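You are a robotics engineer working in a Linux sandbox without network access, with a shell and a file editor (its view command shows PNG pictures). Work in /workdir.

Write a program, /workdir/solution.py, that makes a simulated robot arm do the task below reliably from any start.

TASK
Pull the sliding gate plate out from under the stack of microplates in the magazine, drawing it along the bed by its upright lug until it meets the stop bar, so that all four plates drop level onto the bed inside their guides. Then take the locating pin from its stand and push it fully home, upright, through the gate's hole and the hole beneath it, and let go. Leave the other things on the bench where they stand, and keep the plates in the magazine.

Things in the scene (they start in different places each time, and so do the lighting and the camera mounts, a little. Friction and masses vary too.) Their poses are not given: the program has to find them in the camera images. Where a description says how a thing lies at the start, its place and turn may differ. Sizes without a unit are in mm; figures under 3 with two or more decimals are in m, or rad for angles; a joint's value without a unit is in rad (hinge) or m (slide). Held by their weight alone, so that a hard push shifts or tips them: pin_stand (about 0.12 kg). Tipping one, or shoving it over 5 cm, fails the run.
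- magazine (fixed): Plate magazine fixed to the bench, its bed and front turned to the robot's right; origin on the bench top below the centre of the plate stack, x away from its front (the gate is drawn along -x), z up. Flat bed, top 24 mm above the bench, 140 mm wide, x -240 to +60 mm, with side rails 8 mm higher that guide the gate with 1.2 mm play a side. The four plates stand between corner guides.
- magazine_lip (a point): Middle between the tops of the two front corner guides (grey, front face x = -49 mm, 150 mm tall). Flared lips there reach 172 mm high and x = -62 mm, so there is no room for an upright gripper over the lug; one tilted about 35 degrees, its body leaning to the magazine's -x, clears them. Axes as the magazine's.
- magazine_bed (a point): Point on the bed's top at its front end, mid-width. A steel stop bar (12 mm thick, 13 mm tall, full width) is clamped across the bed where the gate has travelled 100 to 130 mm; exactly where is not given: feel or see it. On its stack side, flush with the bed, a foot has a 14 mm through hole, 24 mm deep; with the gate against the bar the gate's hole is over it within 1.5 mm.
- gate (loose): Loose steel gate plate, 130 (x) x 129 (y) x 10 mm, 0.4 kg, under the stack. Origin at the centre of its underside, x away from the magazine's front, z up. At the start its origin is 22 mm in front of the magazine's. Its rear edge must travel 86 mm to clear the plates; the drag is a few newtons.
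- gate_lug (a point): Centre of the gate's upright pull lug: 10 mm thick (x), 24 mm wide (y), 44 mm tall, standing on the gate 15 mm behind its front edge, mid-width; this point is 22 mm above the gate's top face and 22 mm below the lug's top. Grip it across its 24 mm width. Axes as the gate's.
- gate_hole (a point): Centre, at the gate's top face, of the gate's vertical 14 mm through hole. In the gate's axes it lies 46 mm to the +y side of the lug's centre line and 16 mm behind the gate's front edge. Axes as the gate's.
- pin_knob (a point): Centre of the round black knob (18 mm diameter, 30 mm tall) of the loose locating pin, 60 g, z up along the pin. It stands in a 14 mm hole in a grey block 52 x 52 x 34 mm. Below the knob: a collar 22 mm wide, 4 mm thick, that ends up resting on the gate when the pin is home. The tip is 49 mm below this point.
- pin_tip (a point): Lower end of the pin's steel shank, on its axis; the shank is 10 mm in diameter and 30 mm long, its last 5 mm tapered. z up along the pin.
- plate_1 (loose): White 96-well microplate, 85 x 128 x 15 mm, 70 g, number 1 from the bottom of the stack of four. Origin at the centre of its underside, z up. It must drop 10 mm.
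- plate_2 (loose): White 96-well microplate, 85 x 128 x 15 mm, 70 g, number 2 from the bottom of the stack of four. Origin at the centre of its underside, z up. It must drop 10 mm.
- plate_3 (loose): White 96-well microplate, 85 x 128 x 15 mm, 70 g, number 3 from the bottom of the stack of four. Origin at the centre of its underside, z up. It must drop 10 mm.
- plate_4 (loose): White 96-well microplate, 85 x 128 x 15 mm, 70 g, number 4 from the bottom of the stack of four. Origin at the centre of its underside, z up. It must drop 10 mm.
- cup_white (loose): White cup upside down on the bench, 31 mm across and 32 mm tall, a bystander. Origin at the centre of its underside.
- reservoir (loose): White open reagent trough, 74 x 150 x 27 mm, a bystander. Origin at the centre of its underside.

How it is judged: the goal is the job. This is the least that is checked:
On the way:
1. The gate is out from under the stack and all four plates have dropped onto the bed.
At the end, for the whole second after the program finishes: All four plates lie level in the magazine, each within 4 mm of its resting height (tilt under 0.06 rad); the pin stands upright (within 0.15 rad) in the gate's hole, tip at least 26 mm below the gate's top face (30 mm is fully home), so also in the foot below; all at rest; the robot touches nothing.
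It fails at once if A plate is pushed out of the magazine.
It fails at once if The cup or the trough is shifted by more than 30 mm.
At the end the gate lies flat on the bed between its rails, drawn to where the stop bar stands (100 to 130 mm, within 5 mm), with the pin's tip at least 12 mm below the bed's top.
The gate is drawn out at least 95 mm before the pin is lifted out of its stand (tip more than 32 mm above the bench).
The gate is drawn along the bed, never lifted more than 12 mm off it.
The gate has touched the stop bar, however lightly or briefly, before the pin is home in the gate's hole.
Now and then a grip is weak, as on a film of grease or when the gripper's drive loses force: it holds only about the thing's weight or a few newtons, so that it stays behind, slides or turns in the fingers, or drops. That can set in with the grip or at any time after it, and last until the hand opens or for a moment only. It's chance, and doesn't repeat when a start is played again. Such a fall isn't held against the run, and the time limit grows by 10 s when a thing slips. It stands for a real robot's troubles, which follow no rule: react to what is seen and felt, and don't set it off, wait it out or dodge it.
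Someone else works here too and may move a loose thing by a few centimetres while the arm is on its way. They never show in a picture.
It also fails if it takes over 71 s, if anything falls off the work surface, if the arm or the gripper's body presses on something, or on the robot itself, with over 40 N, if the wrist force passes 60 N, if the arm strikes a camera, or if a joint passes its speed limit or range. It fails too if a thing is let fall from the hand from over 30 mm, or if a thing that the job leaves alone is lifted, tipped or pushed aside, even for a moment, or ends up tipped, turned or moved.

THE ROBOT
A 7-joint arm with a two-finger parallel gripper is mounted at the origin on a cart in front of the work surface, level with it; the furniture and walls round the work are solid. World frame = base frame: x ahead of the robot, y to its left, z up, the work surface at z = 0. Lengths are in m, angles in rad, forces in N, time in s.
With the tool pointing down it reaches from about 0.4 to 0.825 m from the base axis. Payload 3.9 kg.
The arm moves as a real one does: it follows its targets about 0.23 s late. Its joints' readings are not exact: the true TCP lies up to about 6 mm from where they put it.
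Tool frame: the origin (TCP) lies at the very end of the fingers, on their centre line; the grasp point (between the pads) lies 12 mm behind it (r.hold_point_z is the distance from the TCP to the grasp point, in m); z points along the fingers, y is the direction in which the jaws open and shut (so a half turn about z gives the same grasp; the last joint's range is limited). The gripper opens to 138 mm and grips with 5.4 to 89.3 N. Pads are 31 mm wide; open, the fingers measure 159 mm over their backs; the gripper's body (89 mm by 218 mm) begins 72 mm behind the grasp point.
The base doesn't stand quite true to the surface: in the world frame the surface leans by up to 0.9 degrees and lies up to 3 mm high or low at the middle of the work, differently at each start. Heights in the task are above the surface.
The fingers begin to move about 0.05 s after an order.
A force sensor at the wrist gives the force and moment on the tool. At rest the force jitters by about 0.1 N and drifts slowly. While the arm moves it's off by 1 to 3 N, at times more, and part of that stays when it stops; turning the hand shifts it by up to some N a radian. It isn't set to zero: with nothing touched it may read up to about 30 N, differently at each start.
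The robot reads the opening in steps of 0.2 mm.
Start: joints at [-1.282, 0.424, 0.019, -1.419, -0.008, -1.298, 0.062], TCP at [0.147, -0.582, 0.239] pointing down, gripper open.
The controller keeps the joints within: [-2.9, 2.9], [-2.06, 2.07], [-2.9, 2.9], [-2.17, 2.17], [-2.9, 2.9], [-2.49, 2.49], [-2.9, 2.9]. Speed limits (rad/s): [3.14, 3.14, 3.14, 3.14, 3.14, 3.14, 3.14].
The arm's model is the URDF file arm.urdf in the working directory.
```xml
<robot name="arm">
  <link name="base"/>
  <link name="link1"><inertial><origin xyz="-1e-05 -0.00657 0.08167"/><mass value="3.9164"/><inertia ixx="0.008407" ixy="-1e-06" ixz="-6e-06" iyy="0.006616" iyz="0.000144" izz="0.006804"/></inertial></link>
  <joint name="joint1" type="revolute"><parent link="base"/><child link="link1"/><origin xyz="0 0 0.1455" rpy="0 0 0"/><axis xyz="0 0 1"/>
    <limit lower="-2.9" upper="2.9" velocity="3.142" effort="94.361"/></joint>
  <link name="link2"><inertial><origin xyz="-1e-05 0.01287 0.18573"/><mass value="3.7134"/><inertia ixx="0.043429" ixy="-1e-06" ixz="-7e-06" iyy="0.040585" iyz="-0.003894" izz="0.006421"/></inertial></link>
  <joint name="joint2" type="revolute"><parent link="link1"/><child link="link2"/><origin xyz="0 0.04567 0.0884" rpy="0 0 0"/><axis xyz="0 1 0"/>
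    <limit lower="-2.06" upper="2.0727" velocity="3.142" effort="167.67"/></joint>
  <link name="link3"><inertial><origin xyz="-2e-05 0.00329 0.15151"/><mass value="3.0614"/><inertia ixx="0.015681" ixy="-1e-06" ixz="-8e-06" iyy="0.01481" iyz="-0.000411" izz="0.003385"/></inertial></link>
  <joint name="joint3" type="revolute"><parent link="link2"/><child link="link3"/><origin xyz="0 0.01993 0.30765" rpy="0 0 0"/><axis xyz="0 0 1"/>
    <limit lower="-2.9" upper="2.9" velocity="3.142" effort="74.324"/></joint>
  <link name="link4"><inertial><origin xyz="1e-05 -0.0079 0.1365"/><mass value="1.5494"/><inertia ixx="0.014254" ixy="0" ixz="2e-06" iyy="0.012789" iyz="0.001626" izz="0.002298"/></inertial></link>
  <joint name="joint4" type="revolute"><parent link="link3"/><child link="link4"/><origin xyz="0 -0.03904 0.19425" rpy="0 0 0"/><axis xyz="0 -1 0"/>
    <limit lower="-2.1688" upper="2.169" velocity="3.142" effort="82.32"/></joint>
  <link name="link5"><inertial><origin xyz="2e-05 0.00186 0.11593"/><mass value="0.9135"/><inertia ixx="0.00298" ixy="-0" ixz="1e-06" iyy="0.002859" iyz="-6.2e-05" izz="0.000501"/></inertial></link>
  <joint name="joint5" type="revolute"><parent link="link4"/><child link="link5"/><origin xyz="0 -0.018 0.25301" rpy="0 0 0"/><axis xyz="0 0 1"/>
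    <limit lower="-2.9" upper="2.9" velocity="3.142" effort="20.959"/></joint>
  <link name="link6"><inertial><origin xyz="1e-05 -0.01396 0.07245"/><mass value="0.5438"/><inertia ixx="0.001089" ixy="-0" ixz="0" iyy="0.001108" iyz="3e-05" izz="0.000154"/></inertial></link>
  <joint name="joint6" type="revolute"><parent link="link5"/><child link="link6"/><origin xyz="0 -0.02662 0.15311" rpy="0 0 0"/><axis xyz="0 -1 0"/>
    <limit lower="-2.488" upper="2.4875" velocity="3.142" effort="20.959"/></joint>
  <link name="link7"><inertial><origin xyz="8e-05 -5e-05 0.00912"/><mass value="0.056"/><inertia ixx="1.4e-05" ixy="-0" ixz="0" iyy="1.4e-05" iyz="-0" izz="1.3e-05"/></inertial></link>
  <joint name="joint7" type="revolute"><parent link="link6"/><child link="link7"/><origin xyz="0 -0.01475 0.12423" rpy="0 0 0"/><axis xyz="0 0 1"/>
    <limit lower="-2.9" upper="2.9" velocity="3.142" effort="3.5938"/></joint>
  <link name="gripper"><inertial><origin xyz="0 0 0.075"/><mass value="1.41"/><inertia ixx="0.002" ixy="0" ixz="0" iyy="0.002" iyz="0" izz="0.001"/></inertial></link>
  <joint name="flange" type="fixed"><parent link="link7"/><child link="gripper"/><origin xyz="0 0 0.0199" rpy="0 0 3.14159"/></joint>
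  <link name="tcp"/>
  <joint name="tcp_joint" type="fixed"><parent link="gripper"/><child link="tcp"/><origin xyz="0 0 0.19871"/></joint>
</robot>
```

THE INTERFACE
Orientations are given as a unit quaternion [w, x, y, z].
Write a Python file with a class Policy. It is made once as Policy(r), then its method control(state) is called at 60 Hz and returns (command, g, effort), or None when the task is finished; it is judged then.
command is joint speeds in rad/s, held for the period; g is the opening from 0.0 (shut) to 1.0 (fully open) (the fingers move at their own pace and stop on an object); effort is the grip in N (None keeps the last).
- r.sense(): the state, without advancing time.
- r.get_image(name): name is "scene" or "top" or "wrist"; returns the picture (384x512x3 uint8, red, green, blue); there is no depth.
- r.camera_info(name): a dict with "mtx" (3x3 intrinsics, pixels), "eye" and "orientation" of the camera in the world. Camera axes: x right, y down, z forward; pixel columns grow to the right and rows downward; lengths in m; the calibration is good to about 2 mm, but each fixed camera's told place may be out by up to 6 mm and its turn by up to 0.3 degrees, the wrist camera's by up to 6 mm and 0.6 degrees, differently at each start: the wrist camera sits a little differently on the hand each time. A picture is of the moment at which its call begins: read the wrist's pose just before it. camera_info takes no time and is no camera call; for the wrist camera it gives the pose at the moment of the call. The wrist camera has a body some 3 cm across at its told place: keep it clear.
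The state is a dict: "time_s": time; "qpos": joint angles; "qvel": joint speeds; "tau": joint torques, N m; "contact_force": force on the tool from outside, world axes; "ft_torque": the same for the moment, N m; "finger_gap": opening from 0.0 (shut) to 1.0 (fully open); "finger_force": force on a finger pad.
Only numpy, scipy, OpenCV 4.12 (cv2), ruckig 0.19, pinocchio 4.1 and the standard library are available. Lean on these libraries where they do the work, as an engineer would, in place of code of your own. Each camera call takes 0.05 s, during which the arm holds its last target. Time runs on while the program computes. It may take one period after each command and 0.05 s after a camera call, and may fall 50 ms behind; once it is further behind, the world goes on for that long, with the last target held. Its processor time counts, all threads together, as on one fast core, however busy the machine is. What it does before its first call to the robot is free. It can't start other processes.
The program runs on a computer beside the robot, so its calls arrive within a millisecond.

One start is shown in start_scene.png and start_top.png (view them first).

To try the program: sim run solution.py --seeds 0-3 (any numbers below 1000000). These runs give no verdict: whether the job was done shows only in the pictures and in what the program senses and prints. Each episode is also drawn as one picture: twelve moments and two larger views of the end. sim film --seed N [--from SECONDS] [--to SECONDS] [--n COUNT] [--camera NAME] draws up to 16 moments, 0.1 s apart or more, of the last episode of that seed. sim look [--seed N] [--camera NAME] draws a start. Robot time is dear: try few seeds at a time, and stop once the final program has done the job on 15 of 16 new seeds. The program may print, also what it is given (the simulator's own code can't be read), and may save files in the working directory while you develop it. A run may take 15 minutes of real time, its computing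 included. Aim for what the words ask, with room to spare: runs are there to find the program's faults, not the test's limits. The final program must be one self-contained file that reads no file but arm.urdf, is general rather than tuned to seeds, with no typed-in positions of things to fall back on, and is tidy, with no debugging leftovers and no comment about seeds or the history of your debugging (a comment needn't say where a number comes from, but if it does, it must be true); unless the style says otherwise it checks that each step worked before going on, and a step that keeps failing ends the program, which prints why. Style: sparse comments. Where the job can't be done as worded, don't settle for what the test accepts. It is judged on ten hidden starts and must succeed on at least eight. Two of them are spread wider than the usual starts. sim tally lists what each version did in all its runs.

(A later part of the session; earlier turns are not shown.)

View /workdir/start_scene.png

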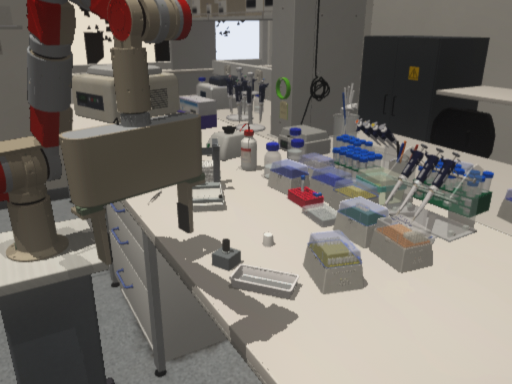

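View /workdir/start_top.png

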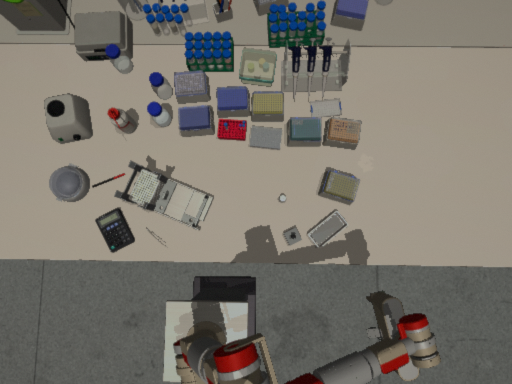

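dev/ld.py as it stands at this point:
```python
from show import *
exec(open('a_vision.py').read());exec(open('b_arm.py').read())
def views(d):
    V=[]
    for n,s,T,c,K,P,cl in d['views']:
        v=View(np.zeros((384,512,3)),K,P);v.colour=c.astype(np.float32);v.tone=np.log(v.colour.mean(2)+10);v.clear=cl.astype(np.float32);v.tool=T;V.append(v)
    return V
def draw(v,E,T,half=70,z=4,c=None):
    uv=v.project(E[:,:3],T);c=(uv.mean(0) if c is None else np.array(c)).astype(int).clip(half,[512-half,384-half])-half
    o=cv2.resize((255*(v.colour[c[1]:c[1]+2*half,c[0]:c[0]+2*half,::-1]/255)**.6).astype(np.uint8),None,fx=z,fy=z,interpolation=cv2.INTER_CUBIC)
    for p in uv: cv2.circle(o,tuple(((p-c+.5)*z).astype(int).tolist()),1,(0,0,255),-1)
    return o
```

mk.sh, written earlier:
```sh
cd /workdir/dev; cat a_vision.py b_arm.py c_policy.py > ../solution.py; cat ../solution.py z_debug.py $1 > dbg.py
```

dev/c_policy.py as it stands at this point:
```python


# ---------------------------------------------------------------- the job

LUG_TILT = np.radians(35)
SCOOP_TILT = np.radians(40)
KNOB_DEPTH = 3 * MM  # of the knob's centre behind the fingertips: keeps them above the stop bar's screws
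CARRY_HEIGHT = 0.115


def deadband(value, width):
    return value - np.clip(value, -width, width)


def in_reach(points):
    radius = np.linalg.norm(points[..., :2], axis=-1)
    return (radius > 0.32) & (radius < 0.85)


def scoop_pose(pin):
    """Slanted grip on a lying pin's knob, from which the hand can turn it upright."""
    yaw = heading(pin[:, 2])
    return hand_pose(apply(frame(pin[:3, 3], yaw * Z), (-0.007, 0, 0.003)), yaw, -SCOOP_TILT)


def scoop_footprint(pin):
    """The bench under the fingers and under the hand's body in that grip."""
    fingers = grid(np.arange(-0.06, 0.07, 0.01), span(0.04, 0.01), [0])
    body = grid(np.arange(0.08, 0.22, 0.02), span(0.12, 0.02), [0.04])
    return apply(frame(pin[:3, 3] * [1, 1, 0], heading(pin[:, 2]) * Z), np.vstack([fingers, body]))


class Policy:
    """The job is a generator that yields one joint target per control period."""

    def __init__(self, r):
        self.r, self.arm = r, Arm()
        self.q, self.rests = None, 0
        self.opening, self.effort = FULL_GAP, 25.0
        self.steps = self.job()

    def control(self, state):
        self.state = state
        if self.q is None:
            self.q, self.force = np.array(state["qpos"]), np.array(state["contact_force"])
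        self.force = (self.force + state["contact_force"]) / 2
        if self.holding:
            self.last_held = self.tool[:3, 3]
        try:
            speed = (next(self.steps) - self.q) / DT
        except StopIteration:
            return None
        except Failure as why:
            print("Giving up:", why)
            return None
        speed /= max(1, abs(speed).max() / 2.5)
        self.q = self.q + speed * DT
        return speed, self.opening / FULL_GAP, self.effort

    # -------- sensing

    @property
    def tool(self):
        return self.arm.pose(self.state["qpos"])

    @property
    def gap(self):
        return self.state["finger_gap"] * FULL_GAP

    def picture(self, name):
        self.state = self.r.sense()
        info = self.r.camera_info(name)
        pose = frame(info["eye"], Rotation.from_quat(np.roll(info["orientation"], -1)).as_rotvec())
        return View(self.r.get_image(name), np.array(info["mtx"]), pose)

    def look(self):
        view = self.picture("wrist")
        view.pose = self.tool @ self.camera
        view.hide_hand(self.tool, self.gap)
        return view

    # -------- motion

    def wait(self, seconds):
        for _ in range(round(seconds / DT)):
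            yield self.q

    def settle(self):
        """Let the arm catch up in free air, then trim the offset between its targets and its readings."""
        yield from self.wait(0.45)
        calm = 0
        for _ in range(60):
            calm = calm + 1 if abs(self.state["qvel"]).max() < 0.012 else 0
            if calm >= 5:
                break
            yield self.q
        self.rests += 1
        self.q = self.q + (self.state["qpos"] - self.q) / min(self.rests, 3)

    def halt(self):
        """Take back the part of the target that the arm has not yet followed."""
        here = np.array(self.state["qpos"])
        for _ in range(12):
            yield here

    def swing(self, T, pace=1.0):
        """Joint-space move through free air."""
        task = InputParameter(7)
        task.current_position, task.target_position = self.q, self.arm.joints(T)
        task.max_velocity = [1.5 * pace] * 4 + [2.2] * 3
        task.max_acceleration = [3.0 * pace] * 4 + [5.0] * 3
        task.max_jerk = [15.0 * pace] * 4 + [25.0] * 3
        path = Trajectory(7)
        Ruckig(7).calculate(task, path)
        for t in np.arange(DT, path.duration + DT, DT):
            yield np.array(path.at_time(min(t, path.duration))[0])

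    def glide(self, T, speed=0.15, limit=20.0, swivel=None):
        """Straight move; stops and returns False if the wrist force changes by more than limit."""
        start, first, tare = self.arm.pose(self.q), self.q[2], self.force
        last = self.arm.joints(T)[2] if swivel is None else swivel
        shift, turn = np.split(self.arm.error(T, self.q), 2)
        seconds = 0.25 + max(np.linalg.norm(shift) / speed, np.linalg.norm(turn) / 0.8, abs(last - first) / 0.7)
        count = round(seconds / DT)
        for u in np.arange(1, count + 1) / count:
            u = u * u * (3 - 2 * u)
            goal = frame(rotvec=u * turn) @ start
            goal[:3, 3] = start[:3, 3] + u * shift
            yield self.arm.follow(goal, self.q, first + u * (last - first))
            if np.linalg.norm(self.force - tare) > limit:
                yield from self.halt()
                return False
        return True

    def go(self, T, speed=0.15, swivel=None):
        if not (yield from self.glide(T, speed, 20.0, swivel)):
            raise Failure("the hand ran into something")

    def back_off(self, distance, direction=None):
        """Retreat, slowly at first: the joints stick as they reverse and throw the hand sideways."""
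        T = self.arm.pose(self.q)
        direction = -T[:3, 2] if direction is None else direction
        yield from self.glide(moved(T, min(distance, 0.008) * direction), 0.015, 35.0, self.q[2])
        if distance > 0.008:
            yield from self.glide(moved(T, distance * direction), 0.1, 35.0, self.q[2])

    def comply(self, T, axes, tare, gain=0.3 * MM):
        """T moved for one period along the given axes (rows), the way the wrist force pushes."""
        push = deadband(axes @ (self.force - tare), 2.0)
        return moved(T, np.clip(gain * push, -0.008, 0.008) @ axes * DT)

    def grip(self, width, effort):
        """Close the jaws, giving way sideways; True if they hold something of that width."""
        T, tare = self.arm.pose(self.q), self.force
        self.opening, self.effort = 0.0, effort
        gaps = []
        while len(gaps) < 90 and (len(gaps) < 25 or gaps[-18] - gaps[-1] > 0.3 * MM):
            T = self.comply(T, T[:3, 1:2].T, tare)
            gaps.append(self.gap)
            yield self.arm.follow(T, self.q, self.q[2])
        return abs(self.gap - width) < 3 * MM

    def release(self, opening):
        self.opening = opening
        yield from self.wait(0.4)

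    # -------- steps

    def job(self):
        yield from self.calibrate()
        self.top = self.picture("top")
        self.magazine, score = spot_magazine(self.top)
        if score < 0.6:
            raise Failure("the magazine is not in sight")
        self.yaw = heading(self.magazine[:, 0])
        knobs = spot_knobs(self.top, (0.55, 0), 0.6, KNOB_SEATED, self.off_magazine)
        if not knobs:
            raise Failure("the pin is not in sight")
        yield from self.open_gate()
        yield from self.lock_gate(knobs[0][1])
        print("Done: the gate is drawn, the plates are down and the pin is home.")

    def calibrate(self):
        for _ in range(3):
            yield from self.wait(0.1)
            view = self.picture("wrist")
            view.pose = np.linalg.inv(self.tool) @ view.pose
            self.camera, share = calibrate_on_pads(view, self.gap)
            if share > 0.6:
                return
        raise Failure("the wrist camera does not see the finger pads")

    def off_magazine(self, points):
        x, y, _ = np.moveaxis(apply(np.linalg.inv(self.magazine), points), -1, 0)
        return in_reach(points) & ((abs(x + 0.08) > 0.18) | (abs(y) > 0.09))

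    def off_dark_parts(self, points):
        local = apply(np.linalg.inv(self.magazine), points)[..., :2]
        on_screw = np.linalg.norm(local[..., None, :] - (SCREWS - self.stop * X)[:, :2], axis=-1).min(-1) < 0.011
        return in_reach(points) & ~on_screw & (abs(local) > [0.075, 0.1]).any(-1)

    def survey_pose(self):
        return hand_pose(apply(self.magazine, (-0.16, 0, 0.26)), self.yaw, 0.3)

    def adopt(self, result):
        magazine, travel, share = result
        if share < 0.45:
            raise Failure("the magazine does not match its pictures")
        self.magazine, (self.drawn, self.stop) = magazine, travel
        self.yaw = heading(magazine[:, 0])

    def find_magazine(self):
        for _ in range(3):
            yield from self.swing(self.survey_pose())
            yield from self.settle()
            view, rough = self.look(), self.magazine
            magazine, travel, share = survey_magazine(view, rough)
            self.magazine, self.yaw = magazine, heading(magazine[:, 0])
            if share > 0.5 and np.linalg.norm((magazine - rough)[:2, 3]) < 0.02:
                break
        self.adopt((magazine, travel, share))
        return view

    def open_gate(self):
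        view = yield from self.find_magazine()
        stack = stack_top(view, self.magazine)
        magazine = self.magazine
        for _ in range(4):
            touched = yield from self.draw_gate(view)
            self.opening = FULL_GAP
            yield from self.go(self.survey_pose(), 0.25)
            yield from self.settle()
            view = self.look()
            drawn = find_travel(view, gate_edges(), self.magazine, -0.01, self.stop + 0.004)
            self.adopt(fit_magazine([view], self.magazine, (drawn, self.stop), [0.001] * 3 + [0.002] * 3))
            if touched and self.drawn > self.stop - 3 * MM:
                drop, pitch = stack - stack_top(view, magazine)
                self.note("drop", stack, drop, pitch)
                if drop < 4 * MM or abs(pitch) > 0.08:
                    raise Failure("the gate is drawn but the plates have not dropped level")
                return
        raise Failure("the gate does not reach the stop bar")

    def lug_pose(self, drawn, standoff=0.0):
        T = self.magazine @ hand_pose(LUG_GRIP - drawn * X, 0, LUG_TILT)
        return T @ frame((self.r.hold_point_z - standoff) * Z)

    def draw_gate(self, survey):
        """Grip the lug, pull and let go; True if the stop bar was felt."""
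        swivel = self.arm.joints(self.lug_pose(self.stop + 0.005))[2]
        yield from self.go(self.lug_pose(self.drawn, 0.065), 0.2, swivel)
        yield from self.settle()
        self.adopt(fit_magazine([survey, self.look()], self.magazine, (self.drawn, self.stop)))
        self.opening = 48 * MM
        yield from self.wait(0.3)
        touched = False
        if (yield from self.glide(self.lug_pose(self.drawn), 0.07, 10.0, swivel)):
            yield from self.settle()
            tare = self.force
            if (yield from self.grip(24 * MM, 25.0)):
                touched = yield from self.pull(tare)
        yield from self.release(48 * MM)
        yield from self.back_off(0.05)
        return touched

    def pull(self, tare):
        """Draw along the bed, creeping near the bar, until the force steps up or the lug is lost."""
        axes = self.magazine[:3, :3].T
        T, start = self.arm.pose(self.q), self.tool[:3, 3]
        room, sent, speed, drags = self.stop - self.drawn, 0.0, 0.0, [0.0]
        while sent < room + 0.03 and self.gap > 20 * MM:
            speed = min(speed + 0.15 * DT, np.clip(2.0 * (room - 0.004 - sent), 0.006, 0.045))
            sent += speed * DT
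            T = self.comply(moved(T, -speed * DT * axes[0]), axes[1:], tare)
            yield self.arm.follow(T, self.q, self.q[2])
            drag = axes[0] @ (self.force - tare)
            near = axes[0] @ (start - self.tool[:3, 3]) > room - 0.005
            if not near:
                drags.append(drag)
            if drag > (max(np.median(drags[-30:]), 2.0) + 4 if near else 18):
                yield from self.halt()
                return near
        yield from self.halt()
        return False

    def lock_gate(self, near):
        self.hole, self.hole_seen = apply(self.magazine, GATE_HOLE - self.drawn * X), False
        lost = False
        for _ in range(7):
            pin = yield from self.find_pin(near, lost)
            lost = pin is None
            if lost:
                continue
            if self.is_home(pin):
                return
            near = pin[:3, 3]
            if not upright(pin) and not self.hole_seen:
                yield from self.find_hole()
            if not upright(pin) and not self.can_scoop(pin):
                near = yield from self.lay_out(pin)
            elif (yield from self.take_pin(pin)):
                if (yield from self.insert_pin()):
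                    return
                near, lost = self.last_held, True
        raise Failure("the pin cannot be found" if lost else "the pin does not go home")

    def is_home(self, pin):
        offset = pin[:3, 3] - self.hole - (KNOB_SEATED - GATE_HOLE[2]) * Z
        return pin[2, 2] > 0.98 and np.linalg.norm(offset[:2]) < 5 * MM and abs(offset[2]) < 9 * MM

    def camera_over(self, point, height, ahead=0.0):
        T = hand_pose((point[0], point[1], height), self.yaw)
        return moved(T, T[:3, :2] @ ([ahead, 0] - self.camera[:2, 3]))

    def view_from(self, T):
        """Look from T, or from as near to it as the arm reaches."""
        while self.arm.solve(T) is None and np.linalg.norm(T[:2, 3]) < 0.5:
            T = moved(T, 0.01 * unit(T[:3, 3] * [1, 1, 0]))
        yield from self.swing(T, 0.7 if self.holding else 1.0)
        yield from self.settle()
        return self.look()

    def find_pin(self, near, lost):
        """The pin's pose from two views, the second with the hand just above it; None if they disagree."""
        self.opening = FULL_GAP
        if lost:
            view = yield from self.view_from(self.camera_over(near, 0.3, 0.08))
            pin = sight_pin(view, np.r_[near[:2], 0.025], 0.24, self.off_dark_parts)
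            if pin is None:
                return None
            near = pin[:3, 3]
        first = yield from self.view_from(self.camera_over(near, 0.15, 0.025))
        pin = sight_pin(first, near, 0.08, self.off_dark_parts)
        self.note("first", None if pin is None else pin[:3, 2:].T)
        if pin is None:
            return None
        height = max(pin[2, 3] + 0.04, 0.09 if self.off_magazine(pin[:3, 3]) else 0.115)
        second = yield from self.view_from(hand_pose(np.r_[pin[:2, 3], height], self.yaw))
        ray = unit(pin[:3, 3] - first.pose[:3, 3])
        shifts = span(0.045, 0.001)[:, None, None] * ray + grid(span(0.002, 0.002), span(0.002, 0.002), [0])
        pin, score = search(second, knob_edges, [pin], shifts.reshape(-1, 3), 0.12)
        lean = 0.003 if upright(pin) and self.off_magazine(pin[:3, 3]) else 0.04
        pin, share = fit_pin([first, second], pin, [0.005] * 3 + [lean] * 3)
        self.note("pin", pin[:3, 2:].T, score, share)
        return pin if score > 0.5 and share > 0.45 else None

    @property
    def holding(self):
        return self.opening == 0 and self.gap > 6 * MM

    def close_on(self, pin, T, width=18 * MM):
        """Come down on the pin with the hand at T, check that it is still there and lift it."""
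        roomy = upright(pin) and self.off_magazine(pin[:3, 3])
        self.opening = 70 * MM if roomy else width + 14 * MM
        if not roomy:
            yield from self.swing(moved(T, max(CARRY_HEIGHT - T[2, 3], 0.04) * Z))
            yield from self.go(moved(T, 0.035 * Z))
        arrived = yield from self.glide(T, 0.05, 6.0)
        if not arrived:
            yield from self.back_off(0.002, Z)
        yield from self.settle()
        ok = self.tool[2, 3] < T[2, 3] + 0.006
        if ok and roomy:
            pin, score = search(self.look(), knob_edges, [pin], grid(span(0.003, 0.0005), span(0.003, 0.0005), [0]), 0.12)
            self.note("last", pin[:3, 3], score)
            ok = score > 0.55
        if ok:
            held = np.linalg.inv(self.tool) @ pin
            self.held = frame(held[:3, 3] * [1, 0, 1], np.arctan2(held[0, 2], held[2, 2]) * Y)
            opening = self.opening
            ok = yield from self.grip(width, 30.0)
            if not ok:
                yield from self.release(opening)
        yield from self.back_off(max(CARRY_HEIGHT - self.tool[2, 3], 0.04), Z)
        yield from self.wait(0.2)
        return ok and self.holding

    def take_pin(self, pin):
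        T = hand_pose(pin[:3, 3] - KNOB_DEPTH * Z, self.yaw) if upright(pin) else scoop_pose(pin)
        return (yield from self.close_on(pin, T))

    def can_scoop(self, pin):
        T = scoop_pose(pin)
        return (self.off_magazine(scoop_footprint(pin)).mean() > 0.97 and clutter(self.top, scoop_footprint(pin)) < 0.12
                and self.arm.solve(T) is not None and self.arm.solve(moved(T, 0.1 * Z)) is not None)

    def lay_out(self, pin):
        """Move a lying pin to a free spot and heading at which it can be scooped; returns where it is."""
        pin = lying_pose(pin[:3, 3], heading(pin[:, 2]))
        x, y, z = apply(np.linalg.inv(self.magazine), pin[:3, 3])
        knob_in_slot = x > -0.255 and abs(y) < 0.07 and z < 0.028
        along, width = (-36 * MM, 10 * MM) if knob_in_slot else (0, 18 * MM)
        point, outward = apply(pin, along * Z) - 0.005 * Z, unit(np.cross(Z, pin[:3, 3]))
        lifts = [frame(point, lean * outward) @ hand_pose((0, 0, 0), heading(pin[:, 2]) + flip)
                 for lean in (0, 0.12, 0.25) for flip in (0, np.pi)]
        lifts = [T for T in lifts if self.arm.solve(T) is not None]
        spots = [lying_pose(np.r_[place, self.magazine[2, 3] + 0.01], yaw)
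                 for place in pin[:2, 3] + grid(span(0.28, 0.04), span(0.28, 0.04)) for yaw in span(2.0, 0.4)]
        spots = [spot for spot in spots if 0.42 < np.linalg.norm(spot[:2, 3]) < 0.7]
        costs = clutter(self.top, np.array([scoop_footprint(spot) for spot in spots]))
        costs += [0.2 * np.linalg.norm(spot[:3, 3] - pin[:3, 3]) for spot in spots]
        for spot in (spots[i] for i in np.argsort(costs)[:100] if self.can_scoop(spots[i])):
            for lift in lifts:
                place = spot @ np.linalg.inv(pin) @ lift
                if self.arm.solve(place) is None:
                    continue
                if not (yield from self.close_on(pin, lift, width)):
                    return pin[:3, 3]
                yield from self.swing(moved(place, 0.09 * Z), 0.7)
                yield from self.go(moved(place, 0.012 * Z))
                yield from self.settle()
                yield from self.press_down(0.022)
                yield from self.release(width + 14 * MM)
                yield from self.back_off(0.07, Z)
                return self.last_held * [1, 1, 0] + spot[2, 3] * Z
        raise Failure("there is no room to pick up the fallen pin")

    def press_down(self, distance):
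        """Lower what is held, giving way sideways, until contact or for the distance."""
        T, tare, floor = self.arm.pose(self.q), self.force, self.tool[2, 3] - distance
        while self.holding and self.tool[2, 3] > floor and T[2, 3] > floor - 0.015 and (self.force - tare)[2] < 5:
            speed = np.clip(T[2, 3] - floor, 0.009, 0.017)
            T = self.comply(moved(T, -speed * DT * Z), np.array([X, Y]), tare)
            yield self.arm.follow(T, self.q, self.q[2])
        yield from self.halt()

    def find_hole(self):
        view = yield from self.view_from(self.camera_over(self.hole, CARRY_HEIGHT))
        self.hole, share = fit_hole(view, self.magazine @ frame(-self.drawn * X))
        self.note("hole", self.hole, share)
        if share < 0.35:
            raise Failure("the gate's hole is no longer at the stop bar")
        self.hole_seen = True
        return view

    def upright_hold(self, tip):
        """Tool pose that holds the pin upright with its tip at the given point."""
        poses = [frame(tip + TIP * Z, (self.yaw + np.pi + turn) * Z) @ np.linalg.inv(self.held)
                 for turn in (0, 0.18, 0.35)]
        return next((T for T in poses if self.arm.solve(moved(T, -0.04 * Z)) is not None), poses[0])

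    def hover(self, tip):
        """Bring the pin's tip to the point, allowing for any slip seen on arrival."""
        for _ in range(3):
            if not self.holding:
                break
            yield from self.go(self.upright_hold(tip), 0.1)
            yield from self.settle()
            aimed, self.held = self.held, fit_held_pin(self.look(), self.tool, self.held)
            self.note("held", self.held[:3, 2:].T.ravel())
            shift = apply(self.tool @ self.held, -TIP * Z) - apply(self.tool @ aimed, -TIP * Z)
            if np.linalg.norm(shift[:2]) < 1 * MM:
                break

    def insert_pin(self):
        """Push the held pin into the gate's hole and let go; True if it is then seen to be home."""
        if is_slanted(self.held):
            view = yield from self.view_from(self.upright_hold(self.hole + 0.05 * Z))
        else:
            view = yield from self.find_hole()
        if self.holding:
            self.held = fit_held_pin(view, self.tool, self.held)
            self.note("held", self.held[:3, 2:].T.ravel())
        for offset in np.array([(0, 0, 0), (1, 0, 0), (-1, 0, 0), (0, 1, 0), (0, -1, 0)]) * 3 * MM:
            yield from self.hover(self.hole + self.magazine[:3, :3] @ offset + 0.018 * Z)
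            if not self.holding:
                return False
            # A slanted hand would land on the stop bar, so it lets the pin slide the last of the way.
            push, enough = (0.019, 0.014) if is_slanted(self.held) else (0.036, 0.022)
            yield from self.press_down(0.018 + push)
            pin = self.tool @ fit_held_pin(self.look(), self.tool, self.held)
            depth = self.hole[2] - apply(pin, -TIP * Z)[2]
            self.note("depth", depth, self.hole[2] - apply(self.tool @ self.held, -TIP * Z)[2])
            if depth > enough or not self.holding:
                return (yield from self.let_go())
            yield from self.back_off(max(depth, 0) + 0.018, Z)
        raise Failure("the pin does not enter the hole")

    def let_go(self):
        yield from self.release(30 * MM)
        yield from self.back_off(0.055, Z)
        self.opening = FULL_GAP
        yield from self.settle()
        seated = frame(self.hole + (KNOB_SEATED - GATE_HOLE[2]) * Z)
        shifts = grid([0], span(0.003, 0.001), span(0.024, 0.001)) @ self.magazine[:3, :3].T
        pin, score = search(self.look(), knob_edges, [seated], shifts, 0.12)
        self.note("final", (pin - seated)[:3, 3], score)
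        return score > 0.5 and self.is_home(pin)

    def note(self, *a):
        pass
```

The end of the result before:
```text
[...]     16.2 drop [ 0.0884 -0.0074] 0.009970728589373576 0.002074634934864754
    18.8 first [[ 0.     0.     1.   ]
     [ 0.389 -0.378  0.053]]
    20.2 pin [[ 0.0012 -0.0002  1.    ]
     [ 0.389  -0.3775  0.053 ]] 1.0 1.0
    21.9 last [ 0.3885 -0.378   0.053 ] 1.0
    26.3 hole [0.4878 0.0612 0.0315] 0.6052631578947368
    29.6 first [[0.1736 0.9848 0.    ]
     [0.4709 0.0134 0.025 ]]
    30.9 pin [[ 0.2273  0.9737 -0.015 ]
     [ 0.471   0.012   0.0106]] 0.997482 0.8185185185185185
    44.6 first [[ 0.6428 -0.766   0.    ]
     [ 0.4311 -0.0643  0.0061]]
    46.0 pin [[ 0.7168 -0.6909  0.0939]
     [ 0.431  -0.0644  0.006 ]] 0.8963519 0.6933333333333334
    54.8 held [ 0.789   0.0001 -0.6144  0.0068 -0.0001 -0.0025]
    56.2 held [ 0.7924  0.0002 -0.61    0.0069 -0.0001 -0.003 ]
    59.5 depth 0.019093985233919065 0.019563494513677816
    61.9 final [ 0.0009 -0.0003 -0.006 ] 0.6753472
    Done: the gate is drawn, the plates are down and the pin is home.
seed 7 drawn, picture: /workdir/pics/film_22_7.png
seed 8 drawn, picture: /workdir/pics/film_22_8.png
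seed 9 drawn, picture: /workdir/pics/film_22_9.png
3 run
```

```bash
cd /workdir; sim film --seed 8 --from 31 --to 37 --n 8 --camera wrist; sim film --seed 7 --from 54 --to 63 --n 8; ls -t pics | head -3
```

```text
picture: /workdir/pics/part_1_8.png
picture: /workdir/pics/part_2_7.png
part_2_7.png
part_1_8.png
film_22_9.png
```

View /workdir/pics/part_1_8.png

View /workdir/pics/film_22_7.png

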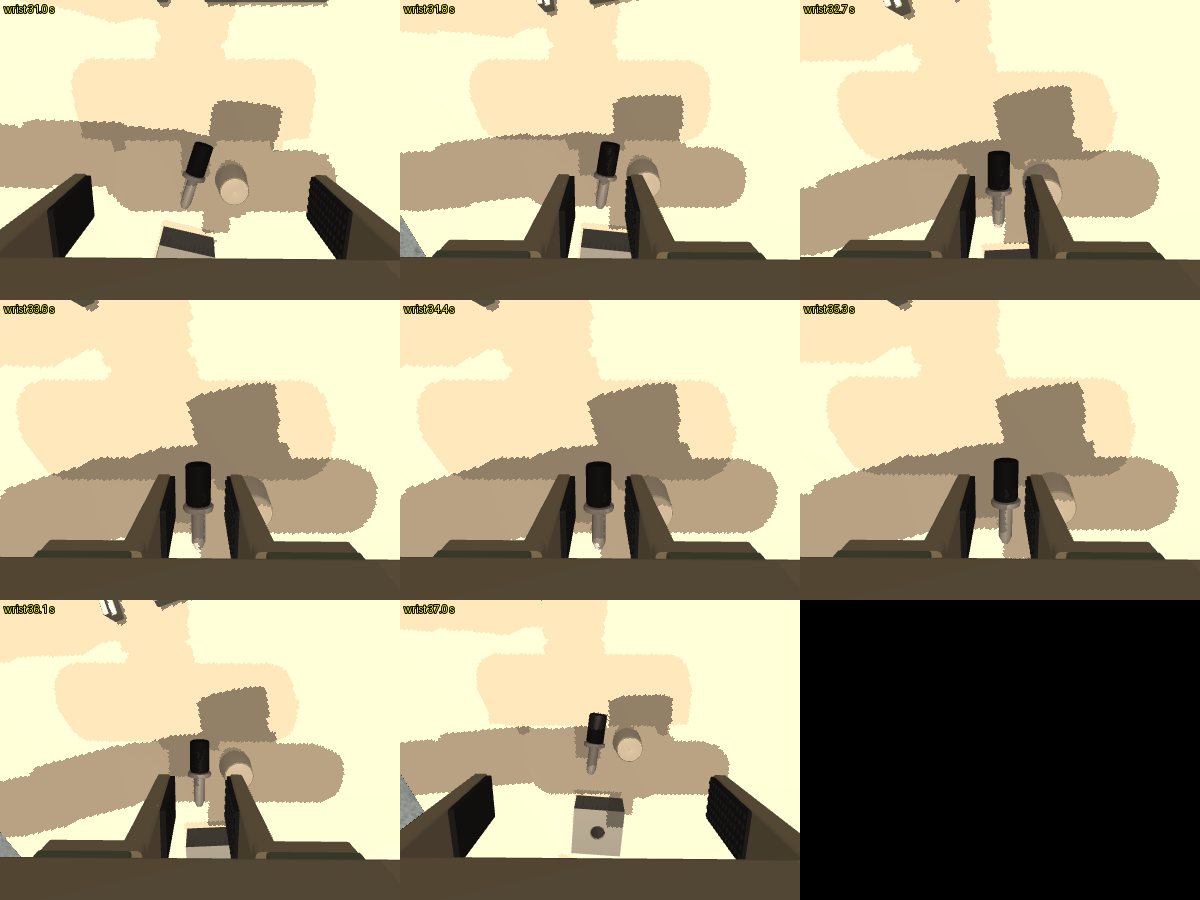

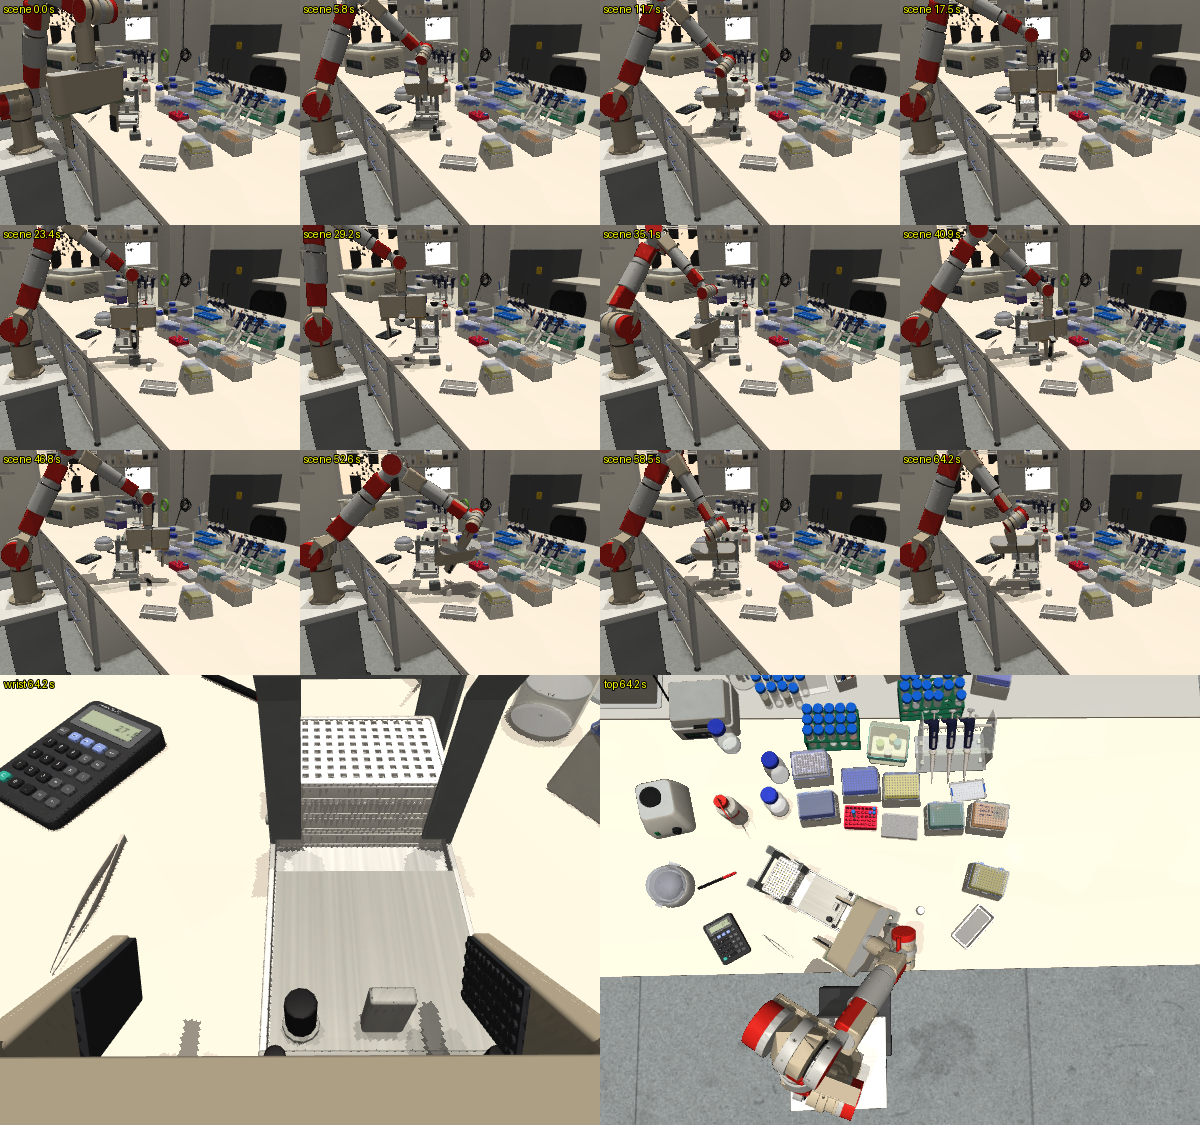

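```bash
cd /workdir/dev; python3 - <<'E'
s=open('c_policy.py').read()
s=s.replace('''CARRY_HEIGHT = 0.115
''','''CARRY_HEIGHT = 0.115
LYING_GRIPS = [(0.0, 18 * MM), (16 * MM, 18 * MM), (-36 * MM, 10 * MM)]  # place along the pin, width there
''')
s=s.replace('''        x, y, z = apply(np.linalg.inv(self.magazine), pin[:3, 3])
        knob_in_slot = x > -0.255 and abs(y) < 0.07 and z < 0.028
        along, width = (-36 * MM, 10 * MM) if knob_in_slot else (0, 18 * MM)
''','''        along, width = min(LYING_GRIPS, key=lambda grip: self.refused.count(grip[0]) + self.crowding(pin, grip[0]))
''')
s=s.replace('''                if not (yield from self.close_on(pin, lift, width)):
''','''                if not (yield from self.close_on(pin, lift, width)):
                    self.refused.append(along)
''')
s=s.replace('''    def lay_out(''','''    def crowding(self, pin, along):
        """How much is in the way of fingers that straddle a lying pin at that place, from 0 to 1."""
        fingers = apply(pin, grid([0], [-0.026, -0.018, 0.018, 0.026], along + span(0.015, 0.005)))
        x, y, _ = apply(np.linalg.inv(self.magazine), fingers).T
        return (clutter(self.top, fingers) + np.mean((abs(x + 0.09) < 0.15) & (abs(y) < 0.07))) / 2

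    def lay_out(''')
s=s.replace('''        self.q, self.rests = None, 0
''','''        self.q, self.rests, self.refused = None, 0, []
''')
s=s.replace("and abs(offset[2]) < 9 * MM","and -0.014 < offset[2] < 0.007")
s=s.replace('''            elif (yield from self.take_pin(pin)):
''','''            elif (yield from self.take_pin(pin)):
''')
open('c_policy.py','w').write(s)
E
sh mk.sh; cd ..; sim run dev/dbg.py --seeds 10-17 | grep -v -e '^ *[0-9.]* first' -e drawn, | sed 's/(forces smoothed.*limit)//'
```

```text
seed 10: ran (35.59 s, 0.68 s of it while the program computed)
  peaks : {'wrist_N': 8.89, 'joint_speed': 0.49}
  printed:
    3.1 mag [0.6637 0.1497 0.    ] [-0.0018  0.0097  1.0329] [-0.0008  0.1127] 0.77
    5.1 mag [ 0.6648  0.1493 -0.0032] [0.0089 0.0124 1.0282] [0.0001 0.1134] 0.72
    16.3 mag [ 0.6641  0.1496 -0.0017] [0.0093 0.013  1.0292] [0.1126 0.1127] 0.84
    16.3 drop [ 0.0899 -0.011 ] 0.010074804767696413 0.00476312689283054
     [ 0.565 -0.357  0.053]]
    20.4 pin [[ 0.0013 -0.0002  1.    ]
     [ 0.5651 -0.3576  0.0502]] 1.0 0.9891304347826086
    22.1 last [ 0.5651 -0.3581  0.0502] 1.0
    26.4 hole [0.5299 0.0168 0.0345] 0.8026315789473685
    26.4 held [-0.0022  0.0003 -1.      0.001  -0.0002 -0.0024]
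    28.0 held [-0.0009  0.0003 -1.      0.001  -0.0002 -0.0024]
    31.8 depth 0.030649939746659353 0.0307466784029755
    34.2 final [ 0.0008 -0.0005 -0.003 ] 1.0
seed 11: ran (35.87 s, 0.68 s of it while the program computed)
  peaks : {'wrist_N': 9.8, 'joint_speed': 0.51}
  printed:
    2.9 mag [ 0.5897  0.0989 -0.0042] [-0.0004  0.0052  0.9652] [-0.     0.123] 0.7
    4.9 mag [ 0.5888  0.0998 -0.0067] [-0.0016  0.0128  0.9697] [0.0003 0.1235] 0.71
    16.4 mag [ 0.5895  0.0991 -0.0063] [-0.0021  0.0133  0.9683] [0.1226 0.1231] 0.71
    16.4 drop [0.0882 0.0094] 0.010167290791907868 0.006459595412825328
     [ 0.431 -0.404  0.053]]
    20.4 pin [[ 0.0002  0.0005  1.    ]
     [ 0.4308 -0.4036  0.0475]] 0.99969393 1.0
    22.2 last [ 0.4298 -0.4031  0.0475] 1.0
    26.5 hole [ 0.4406 -0.0338  0.0296] 0.631578947368421
    26.5 held [-0.0028  0.     -1.     -0.0002 -0.0001 -0.0035]
    28.2 held [-0.0027  0.     -1.     -0.0003 -0.0002 -0.0035]
    32.0 depth 0.03170770175295874 0.031740528386713124
    34.5 final [-0.     -0.0001 -0.005 ] 1.0
seed 12: ran (36.23 s, 0.73 s of it while the program computed)
  peaks : {'wrist_N': 11.21, 'joint_speed': 0.51}
  printed:
    3.0 mag [ 0.602   0.2229 -0.0021] [-0.0011  0.0034  1.043 ] [-0.0017  0.1169] 0.72
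    5.0 mag [ 0.6029  0.2228 -0.0078] [-0.0009  0.0103  1.0407] [-0.0001  0.1181] 0.62
    16.9 mag [ 0.6021  0.2236 -0.007 ] [-0.0012  0.0119  1.0406] [0.1195 0.1185] 0.75
    16.9 drop [ 0.0886 -0.0046] 0.009871921138477596 -0.0036085254980235387
     [ 0.646 -0.307  0.053]]
    20.8 pin [[ 0.0003  0.0006  1.    ]
     [ 0.6464 -0.3068  0.0517]] 1.0 1.0
    22.5 last [ 0.6464 -0.3073  0.0517] 1.0
    27.5 hole [0.4658 0.0826 0.0287] 0.7236842105263158
    27.5 held [ 0.0301  0.0002 -0.9995  0.0008 -0.0002 -0.0017]
    29.1 held [ 0.0358  0.0004 -0.9994  0.0007 -0.0003 -0.0015]
    32.4 depth 0.027370111976901815 0.02727083208675041
    34.9 final [-0.    -0.    -0.001] 1.0
seed 13: ran (35.18 s, 0.72 s of it while the program computed)
  peaks : {'wrist_N': 9.57, 'joint_speed': 0.5}
  printed:
    3.1 mag [ 0.6122  0.1702 -0.0011] [0.0032 0.0072 1.0805] [-0.0008  0.1259] 0.75
    5.2 mag [ 0.6111  0.1705 -0.002 ] [0.0048 0.013  1.0848] [0.0007 0.1258] 0.69
    16.9 mag [ 0.6112  0.1698 -0.0018] [0.0056 0.0133 1.0841] [0.126 0.125] 0.75
    16.9 drop [ 0.0909 -0.018 ] 0.009978242359963169 -0.0005629057142188983
     [ 0.593 -0.153  0.053]]
    20.1 pin [[ 0.001  -0.0002  1.    ]
     [ 0.593  -0.1525  0.0512]] 1.0 1.0
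    21.9 last [ 0.5925 -0.1525  0.0512] 1.0
    26.0 hole [0.4787 0.0175 0.0347] 0.6710526315789473
    26.0 held [-0.0013  0.0003 -1.      0.0002 -0.0002 -0.003 ]
    27.6 held [-0.0003  0.0004 -1.      0.0001 -0.0003 -0.0029]
    31.3 depth 0.030266639512936837 0.030341922003889424
    33.8 final [ 0.0009 -0.0005 -0.002 ] 1.0
seed 14: ran (37.02 s, 0.58 s of it while the program computed)
  peaks : {'wrist_N': 7.6, 'joint_speed': 0.7}
  printed:
    3.2 mag [ 0.5735  0.0742 -0.0021] [0.0019 0.0075 1.3816] [-0.0006  0.1086] 0.8
    5.0 mag [ 0.5734  0.0747 -0.0053] [0.0011 0.0148 1.3834] [0.0006 0.1096] 0.67
    17.7 mag [ 0.5734  0.0746 -0.0047] [0.0011 0.0147 1.383 ] [0.1098 0.1086] 0.78
    17.7 drop [ 0.0893 -0.0123] 0.010059173130807494 -0.00045725881128321107
     [ 0.538 -0.374  0.053]]
    21.5 pin [[-0.0002  0.0001  1.    ]
     [ 0.5382 -0.374   0.0509]] 1.0 1.0
    23.2 last [ 0.5382 -0.3745  0.0509] 1.0
    27.3 hole [ 0.493  -0.0941  0.0312] 0.7763157894736842
    27.3 held [-0.0046  0.0001 -1.     -0.0004 -0.0001 -0.0026]
    29.3 held [-0.0082  0.0002 -1.     -0.0004 -0.0002 -0.0027]
    33.1 depth 0.030825100709865355 0.03091868706197854
    35.7 final [-0.    -0.    -0.001] 0.99632907
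seed 15: ran (34.42 s, 0.7 s of it while the program computed)
  peaks : {'wrist_N': 8.93, 'joint_speed': 0.51}
  printed:
    2.9 mag [ 0.6449  0.1819 -0.0058] [0.0013 0.002  0.9761] [-0.0015  0.1126] 0.75
    5.0 mag [ 0.6448  0.1819 -0.0067] [0.0067 0.0079 0.975 ] [-0.0009  0.1128] 0.73
    15.8 mag [ 0.6437  0.1822 -0.0052] [0.0062 0.0081 0.9746] [0.1122 0.1106] 0.66
    15.8 drop [ 0.0943 -0.0057] 0.00989993988378661 -0.0021799540536943636
     [ 0.562 -0.2    0.053]]
    19.3 pin [[ 0.0007 -0.0009  1.    ]
     [ 0.562  -0.201   0.0463]] 0.99836034 1.0
    21.1 last [ 0.562  -0.2015  0.0463] 1.0
    25.2 hole [0.5027 0.0587 0.0302] 0.6973684210526315
    25.2 held [-0.0095  0.0002 -1.      0.0001 -0.0001 -0.0026]
    26.9 held [-0.0142  0.0003 -0.9999  0.0002 -0.0002 -0.0027]
    30.6 depth 0.029840231028593303 0.030022298381182463
    33.1 final [ 0.0008 -0.0006  0.001 ] 1.0
seed 16: ran (36.73 s, 0.71 s of it while the program computed)
  peaks : {'wrist_N': 8.66, 'joint_speed': 0.53}
  printed:
    3.4 mag [ 0.5881  0.1381 -0.0014] [0.0019 0.0058 1.1229] [-0.0018  0.1092] 0.62
    5.3 mag [ 0.5878  0.1385 -0.0047] [-0.0021  0.0141  1.1252] [-0.0007  0.1099] 0.66
    17.2 mag [ 0.5865  0.1377 -0.0036] [-0.0019  0.0145  1.1265] [0.108  0.1082] 0.68
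    17.2 drop [0.0896 0.0011] 0.010197436131563167 0.004907868256074248
     [ 0.409 -0.334  0.053]]
    20.9 pin [[ 0.0006  0.0003  1.    ]
     [ 0.4089 -0.3338  0.054 ]] 0.99796927 1.0
    22.5 last [ 0.4084 -0.3338  0.054 ] 1.0
    26.8 hole [ 0.4679 -0.004   0.0317] 0.75
    26.8 held [-0.0003  0.0003 -1.     -0.0008 -0.0002 -0.0029]
    29.4 held [ 0.0007  0.0004 -1.     -0.0008 -0.0002 -0.003 ]
    32.9 depth 0.02869269626896853 0.028755766477522204
    35.4 final [-0.    -0.    -0.001] 1.0
seed 17: ran (35.78 s, 0.65 s of it while the program computed)
  peaks : {'wrist_N': 8.03, 'joint_speed': 0.68}
  printed:
    2.8 mag [0.6422 0.0404 0.0013] [0.0006 0.0042 1.1319] [-0.0007  0.1212] 0.72
    4.6 mag [ 0.6417  0.0408 -0.0015] [-0.0009  0.0074  1.1346] [0.     0.1219] 0.7
    17.7 mag [ 0.6422  0.0408 -0.0005] [-0.0005  0.0079  1.1348] [0.1224 0.1217] 0.87
    17.7 drop [ 0.0905 -0.0211] 0.010155174665591432 0.00016596959286768742
     [ 0.378 -0.301  0.053]]
    20.8 pin [[ 0.0002 -0.0002  1.    ]
     [ 0.3783 -0.3008  0.0501]] 1.0 1.0
    22.5 last [ 0.3778 -0.3013  0.0501] 1.0
    26.6 hole [ 0.5189 -0.1144  0.0339] 0.6578947368421053
    26.6 held [-0.0109  0.0001 -0.9999  0.0003 -0.0001 -0.0023]
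    28.1 held [-0.0129  0.0003 -0.9999  0.0003 -0.0002 -0.0024]
    32.0 depth 0.030925143228875636 0.03118380535081993
    34.4 final [ 0.0009 -0.0004 -0.003 ] 1.0
8 run
```

```bash
cd /workdir/dev; python3 -c "
from ld import *
I=[];J=[]
for k in range(-8,0):
  d=load(k);V=views(d);R=d['mag'][:3,:3].T
  L=[l for l in d['log'] if 'press_down' in l[2]];F=np.array([R@(l[0]['contact_force']-L[0][0]['contact_force']) for l in L])
  P=[l for l in d['log'] if 'pull' in l[2]];G=np.array([R@(l[0]['contact_force']-P[0][0]['contact_force']) for l in P])
  print(d['mag'][:2,3],len(V),'ins',abs(F[:-25]).max(0).round(1),F[-1].round(1),'pull',G.min(0).round(1),G.max(0).round(1),'q',np.array([l[0]['qpos'] for l in d['log']]).min(0).round(2))
  I.append(draw(V[-4],np.zeros((1,10)),np.eye(4),60,2,(256,250)));J.append(draw(V[-3],np.zeros((1,10)),np.eye(4),60,2,(256,240)))
  h=apply(d['mag'],GATE_HOLE-.115*X);J[-1]=np.vstack([J[-1],draw(V[-4],np.zeros((1,10)),np.eye(4),40,3,(256,90)),draw(V[-1],np.zeros((1,10)),np.eye(4),60,2,(256,220))])
cv2.imwrite('../m.png',np.vstack([np.hstack(I),np.hstack(J)]))
"
```

View /workdir/m.png

```text
[0.6112 0.1698] 12 ins [0.6 0.7 0.6] [-1.   1.8 10.1] pull [-0.3 -0.8 -5.9] [6.9 2.2 2.5] q [-1.29  0.22 -0.01 -1.99 -0.   -1.29 -2.12]
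[0.6641 0.1496] 12 ins [0.9 0.7 0.7] [-0.3  1.1  8.5] pull [-0.1 -1.3 -5.2] [7.7 1.5 5.5] q [-1.29  0.29 -0.01 -1.89 -0.   -1.3  -2.01]
[0.5895 0.0991] 12 ins [0.9 0.7 0.8] [0.6 0.3 9.4] pull [-0.8 -0.3 -5.6] [7.2 3.4 0.6] q [-1.28  0.11 -0.02 -2.08 -0.   -1.3  -2.2 ]
[0.6021 0.2236] 12 ins [0.8 0.8 0.6] [-0.1  0.   8.5] pull [-0.2 -3.6 -6.4] [8.2 1.  3.6] q [-1.28  0.17 -0.01 -2.08 -0.   -1.3  -2.11]
[0.6437 0.1822] 12 ins [0.9 0.9 0.8] [-0.5  0.4  7.8] pull [-0.5 -1.5 -5.7] [7.7 1.  4.3] q [-1.28  0.22 -0.01 -2.   -0.01 -1.3  -2.04]
[0.5865 0.1377] 12 ins [0.7 0.8 0.9] [-0.5  2.  10.1] pull [-0.4 -2.6 -5.3] [7.  1.2 9.3] q [-1.29  0.18 -0.01 -2.01 -0.   -1.29 -2.17]
[0.5734 0.0746] 12 ins [0.9 0.7 0.8] [0.4 0.4 8. ] pull [-0.1 -5.4 -4.4] [6.7 0.3 1.9] q [-1.28  0.33 -0.01 -1.93 -0.01 -1.34 -2.26]
[0.6422 0.0408] 12 ins [0.7 1.2 1. ] [0.  0.1 8.6] pull [ 0.  -1.4 -4.4] [6.6 0.4 2.3] q [-1.28  0.3  -0.02 -1.97 -0.01 -1.3  -2.15]
```

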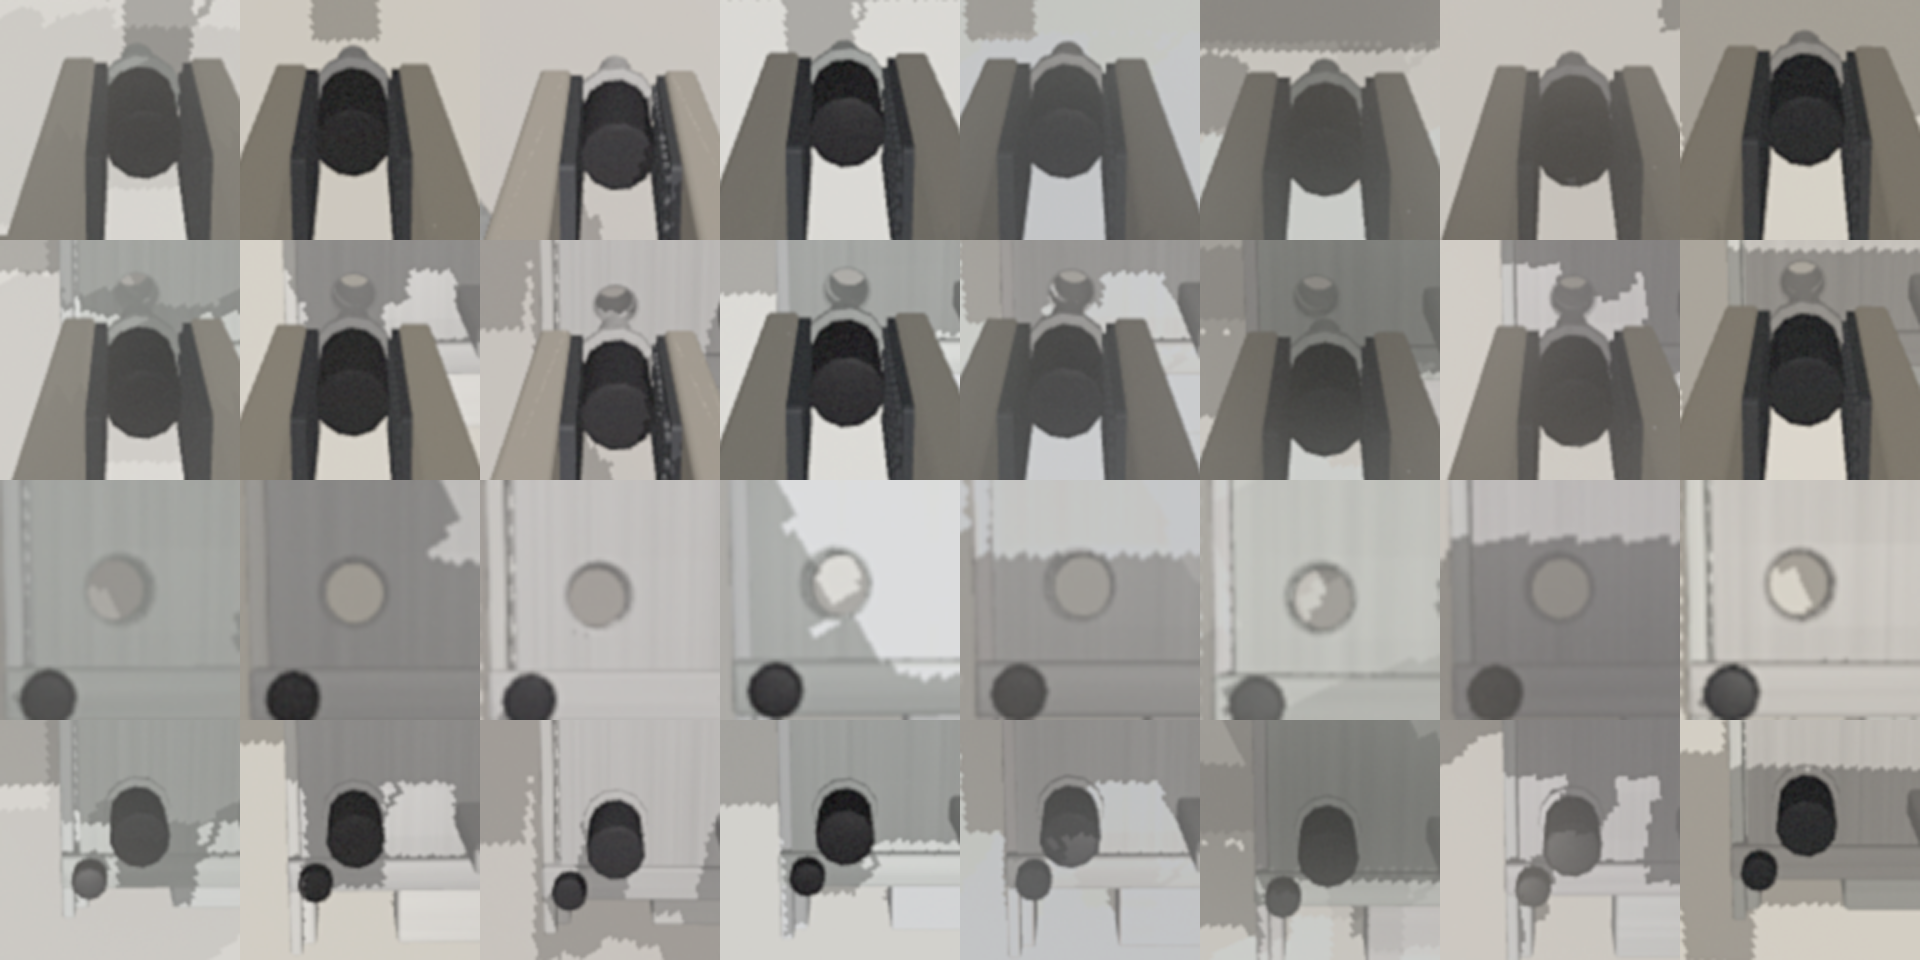

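```bash
cd /workdir/dev; cat > t4.py <<'E'
from ld import *
import os;os.chdir('..');A=Arm()
for a in(42,50,60,80,95):
    print('yaw',a)
    for y in(0,.08,.16,.24,.3):
        row=''
        for x in(.48,.52,.56,.6,.66,.72,.76):
            M=frame((x,y,0),np.radians(a)*Z);c=''
            for t in(35,30):
                q=A.solve(M@hand_pose([-.2,0,.054],0,np.radians(t)))
                if q is not None:
                    T=M@hand_pose([-.065,0,.054],0,np.radians(t));q2=A.follow(T,q,q[2],30)
                    if np.linalg.norm(A.error(T,q2))>1e-3: q=None
                c+='.' if q is not None else 'P'
            c+='.' if A.solve(M@hand_pose([-.201,.046,.045],0)) is not None else 'H'
            c+='.' if A.solve(M@hand_pose([-.16,0,.26],0,.3)) is not None else 'S'
            row+=c+' '
        print('  y',y,'\t',row)
rng=np.random.default_rng(0);bad=0;sh=[]
for k in range(len(glob.glob('/workdir/dev/runs/*'))):
    d=load(k);V=views(d);M=d['mag']
    for n in range(4):
        rough=frame(M[:3,3]*[1,1,0]+np.r_[rng.uniform(-.018,.018,2),0],(heading(M[:,0])+rng.uniform(-.09,.09))*Z)
        T,tr,s=survey_magazine(V[2],rough);e=np.linalg.norm((T-M)[:2,3]);sh.append(s)
        if e>.003 or abs(heading(T[:,0])-heading(M[:,0]))>.012: print('bad',k,e,tr,s)
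    T,tr,s=survey_magazine(V[2],moved(M,[.06,0,0]));print('%.2f'%s,end=' ')
print('\n',min(sh),len(sh))
E
OMP_NUM_THREADS=1 python3 t4.py
```

```text
yaw 42
  y 0 	 PPH. PPH. .... .... .... .... .... 
  y 0.08 	 PPH. PPH. PP.. P... .... .... .... 
  y 0.16 	 PPH. PPH. PP.. PP.. .... .... .... 
  y 0.24 	 PPH. PP.. PP.. PP.. P... .... .... 
  y 0.3 	 PP.. PP.. PP.. PP.. .... .... .... 
yaw 50
  y 0 	 ..H. .... .... .... .... .... .... 
  y 0.08 	 PPH. PP.. .... .... .... .... .... 
  y 0.16 	 PPH. PPH. PP.. .... .... .... .... 
  y 0.24 	 PPH. PP.. PP.. P... .... .... .... 
  y 0.3 	 PP.. PP.. PP.. P... .... .... .... 
yaw 60
  y 0 	 .... .... .... .... .... .... .... 
  y 0.08 	 ..H. .... .... .... .... .... .... 
  y 0.16 	 PPH. .... .... .... .... .... .... 
  y 0.24 	 PPH. PP.. .... .... .... .... .... 
  y 0.3 	 PP.. PP.. P... .... .... .... .... 
yaw 80
  y 0 	 .... .... .... .... .... .... .... 
  y 0.08 	 .... .... .... .... .... .... .... 
  y 0.16 	 .... .... .... .... .... .... .... 
  y 0.24 	 .... .... .... .... .... .... .... 
  y 0.3 	 .... .... .... .... .... .... .... 
yaw 95
  y 0 	 .... .... .... .... .... .... .... 
  y 0.08 	 .... .... .... .... .... .... .... 
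  y 0.16 	 .... .... .... .... .... .... .... 
  y 0.24 	 .... .... .... .... .... .... .... 
  y 0.3 	 .... .... .... .... .... .... .... 
0.31 0.32 0.34 0.38 0.31 0.35 0.41 0.44 0.42 0.39 0.29 0.35 0.35 0.33 0.39 0.35 0.29 0.34 0.37 
 0.6363636363636364 76
```

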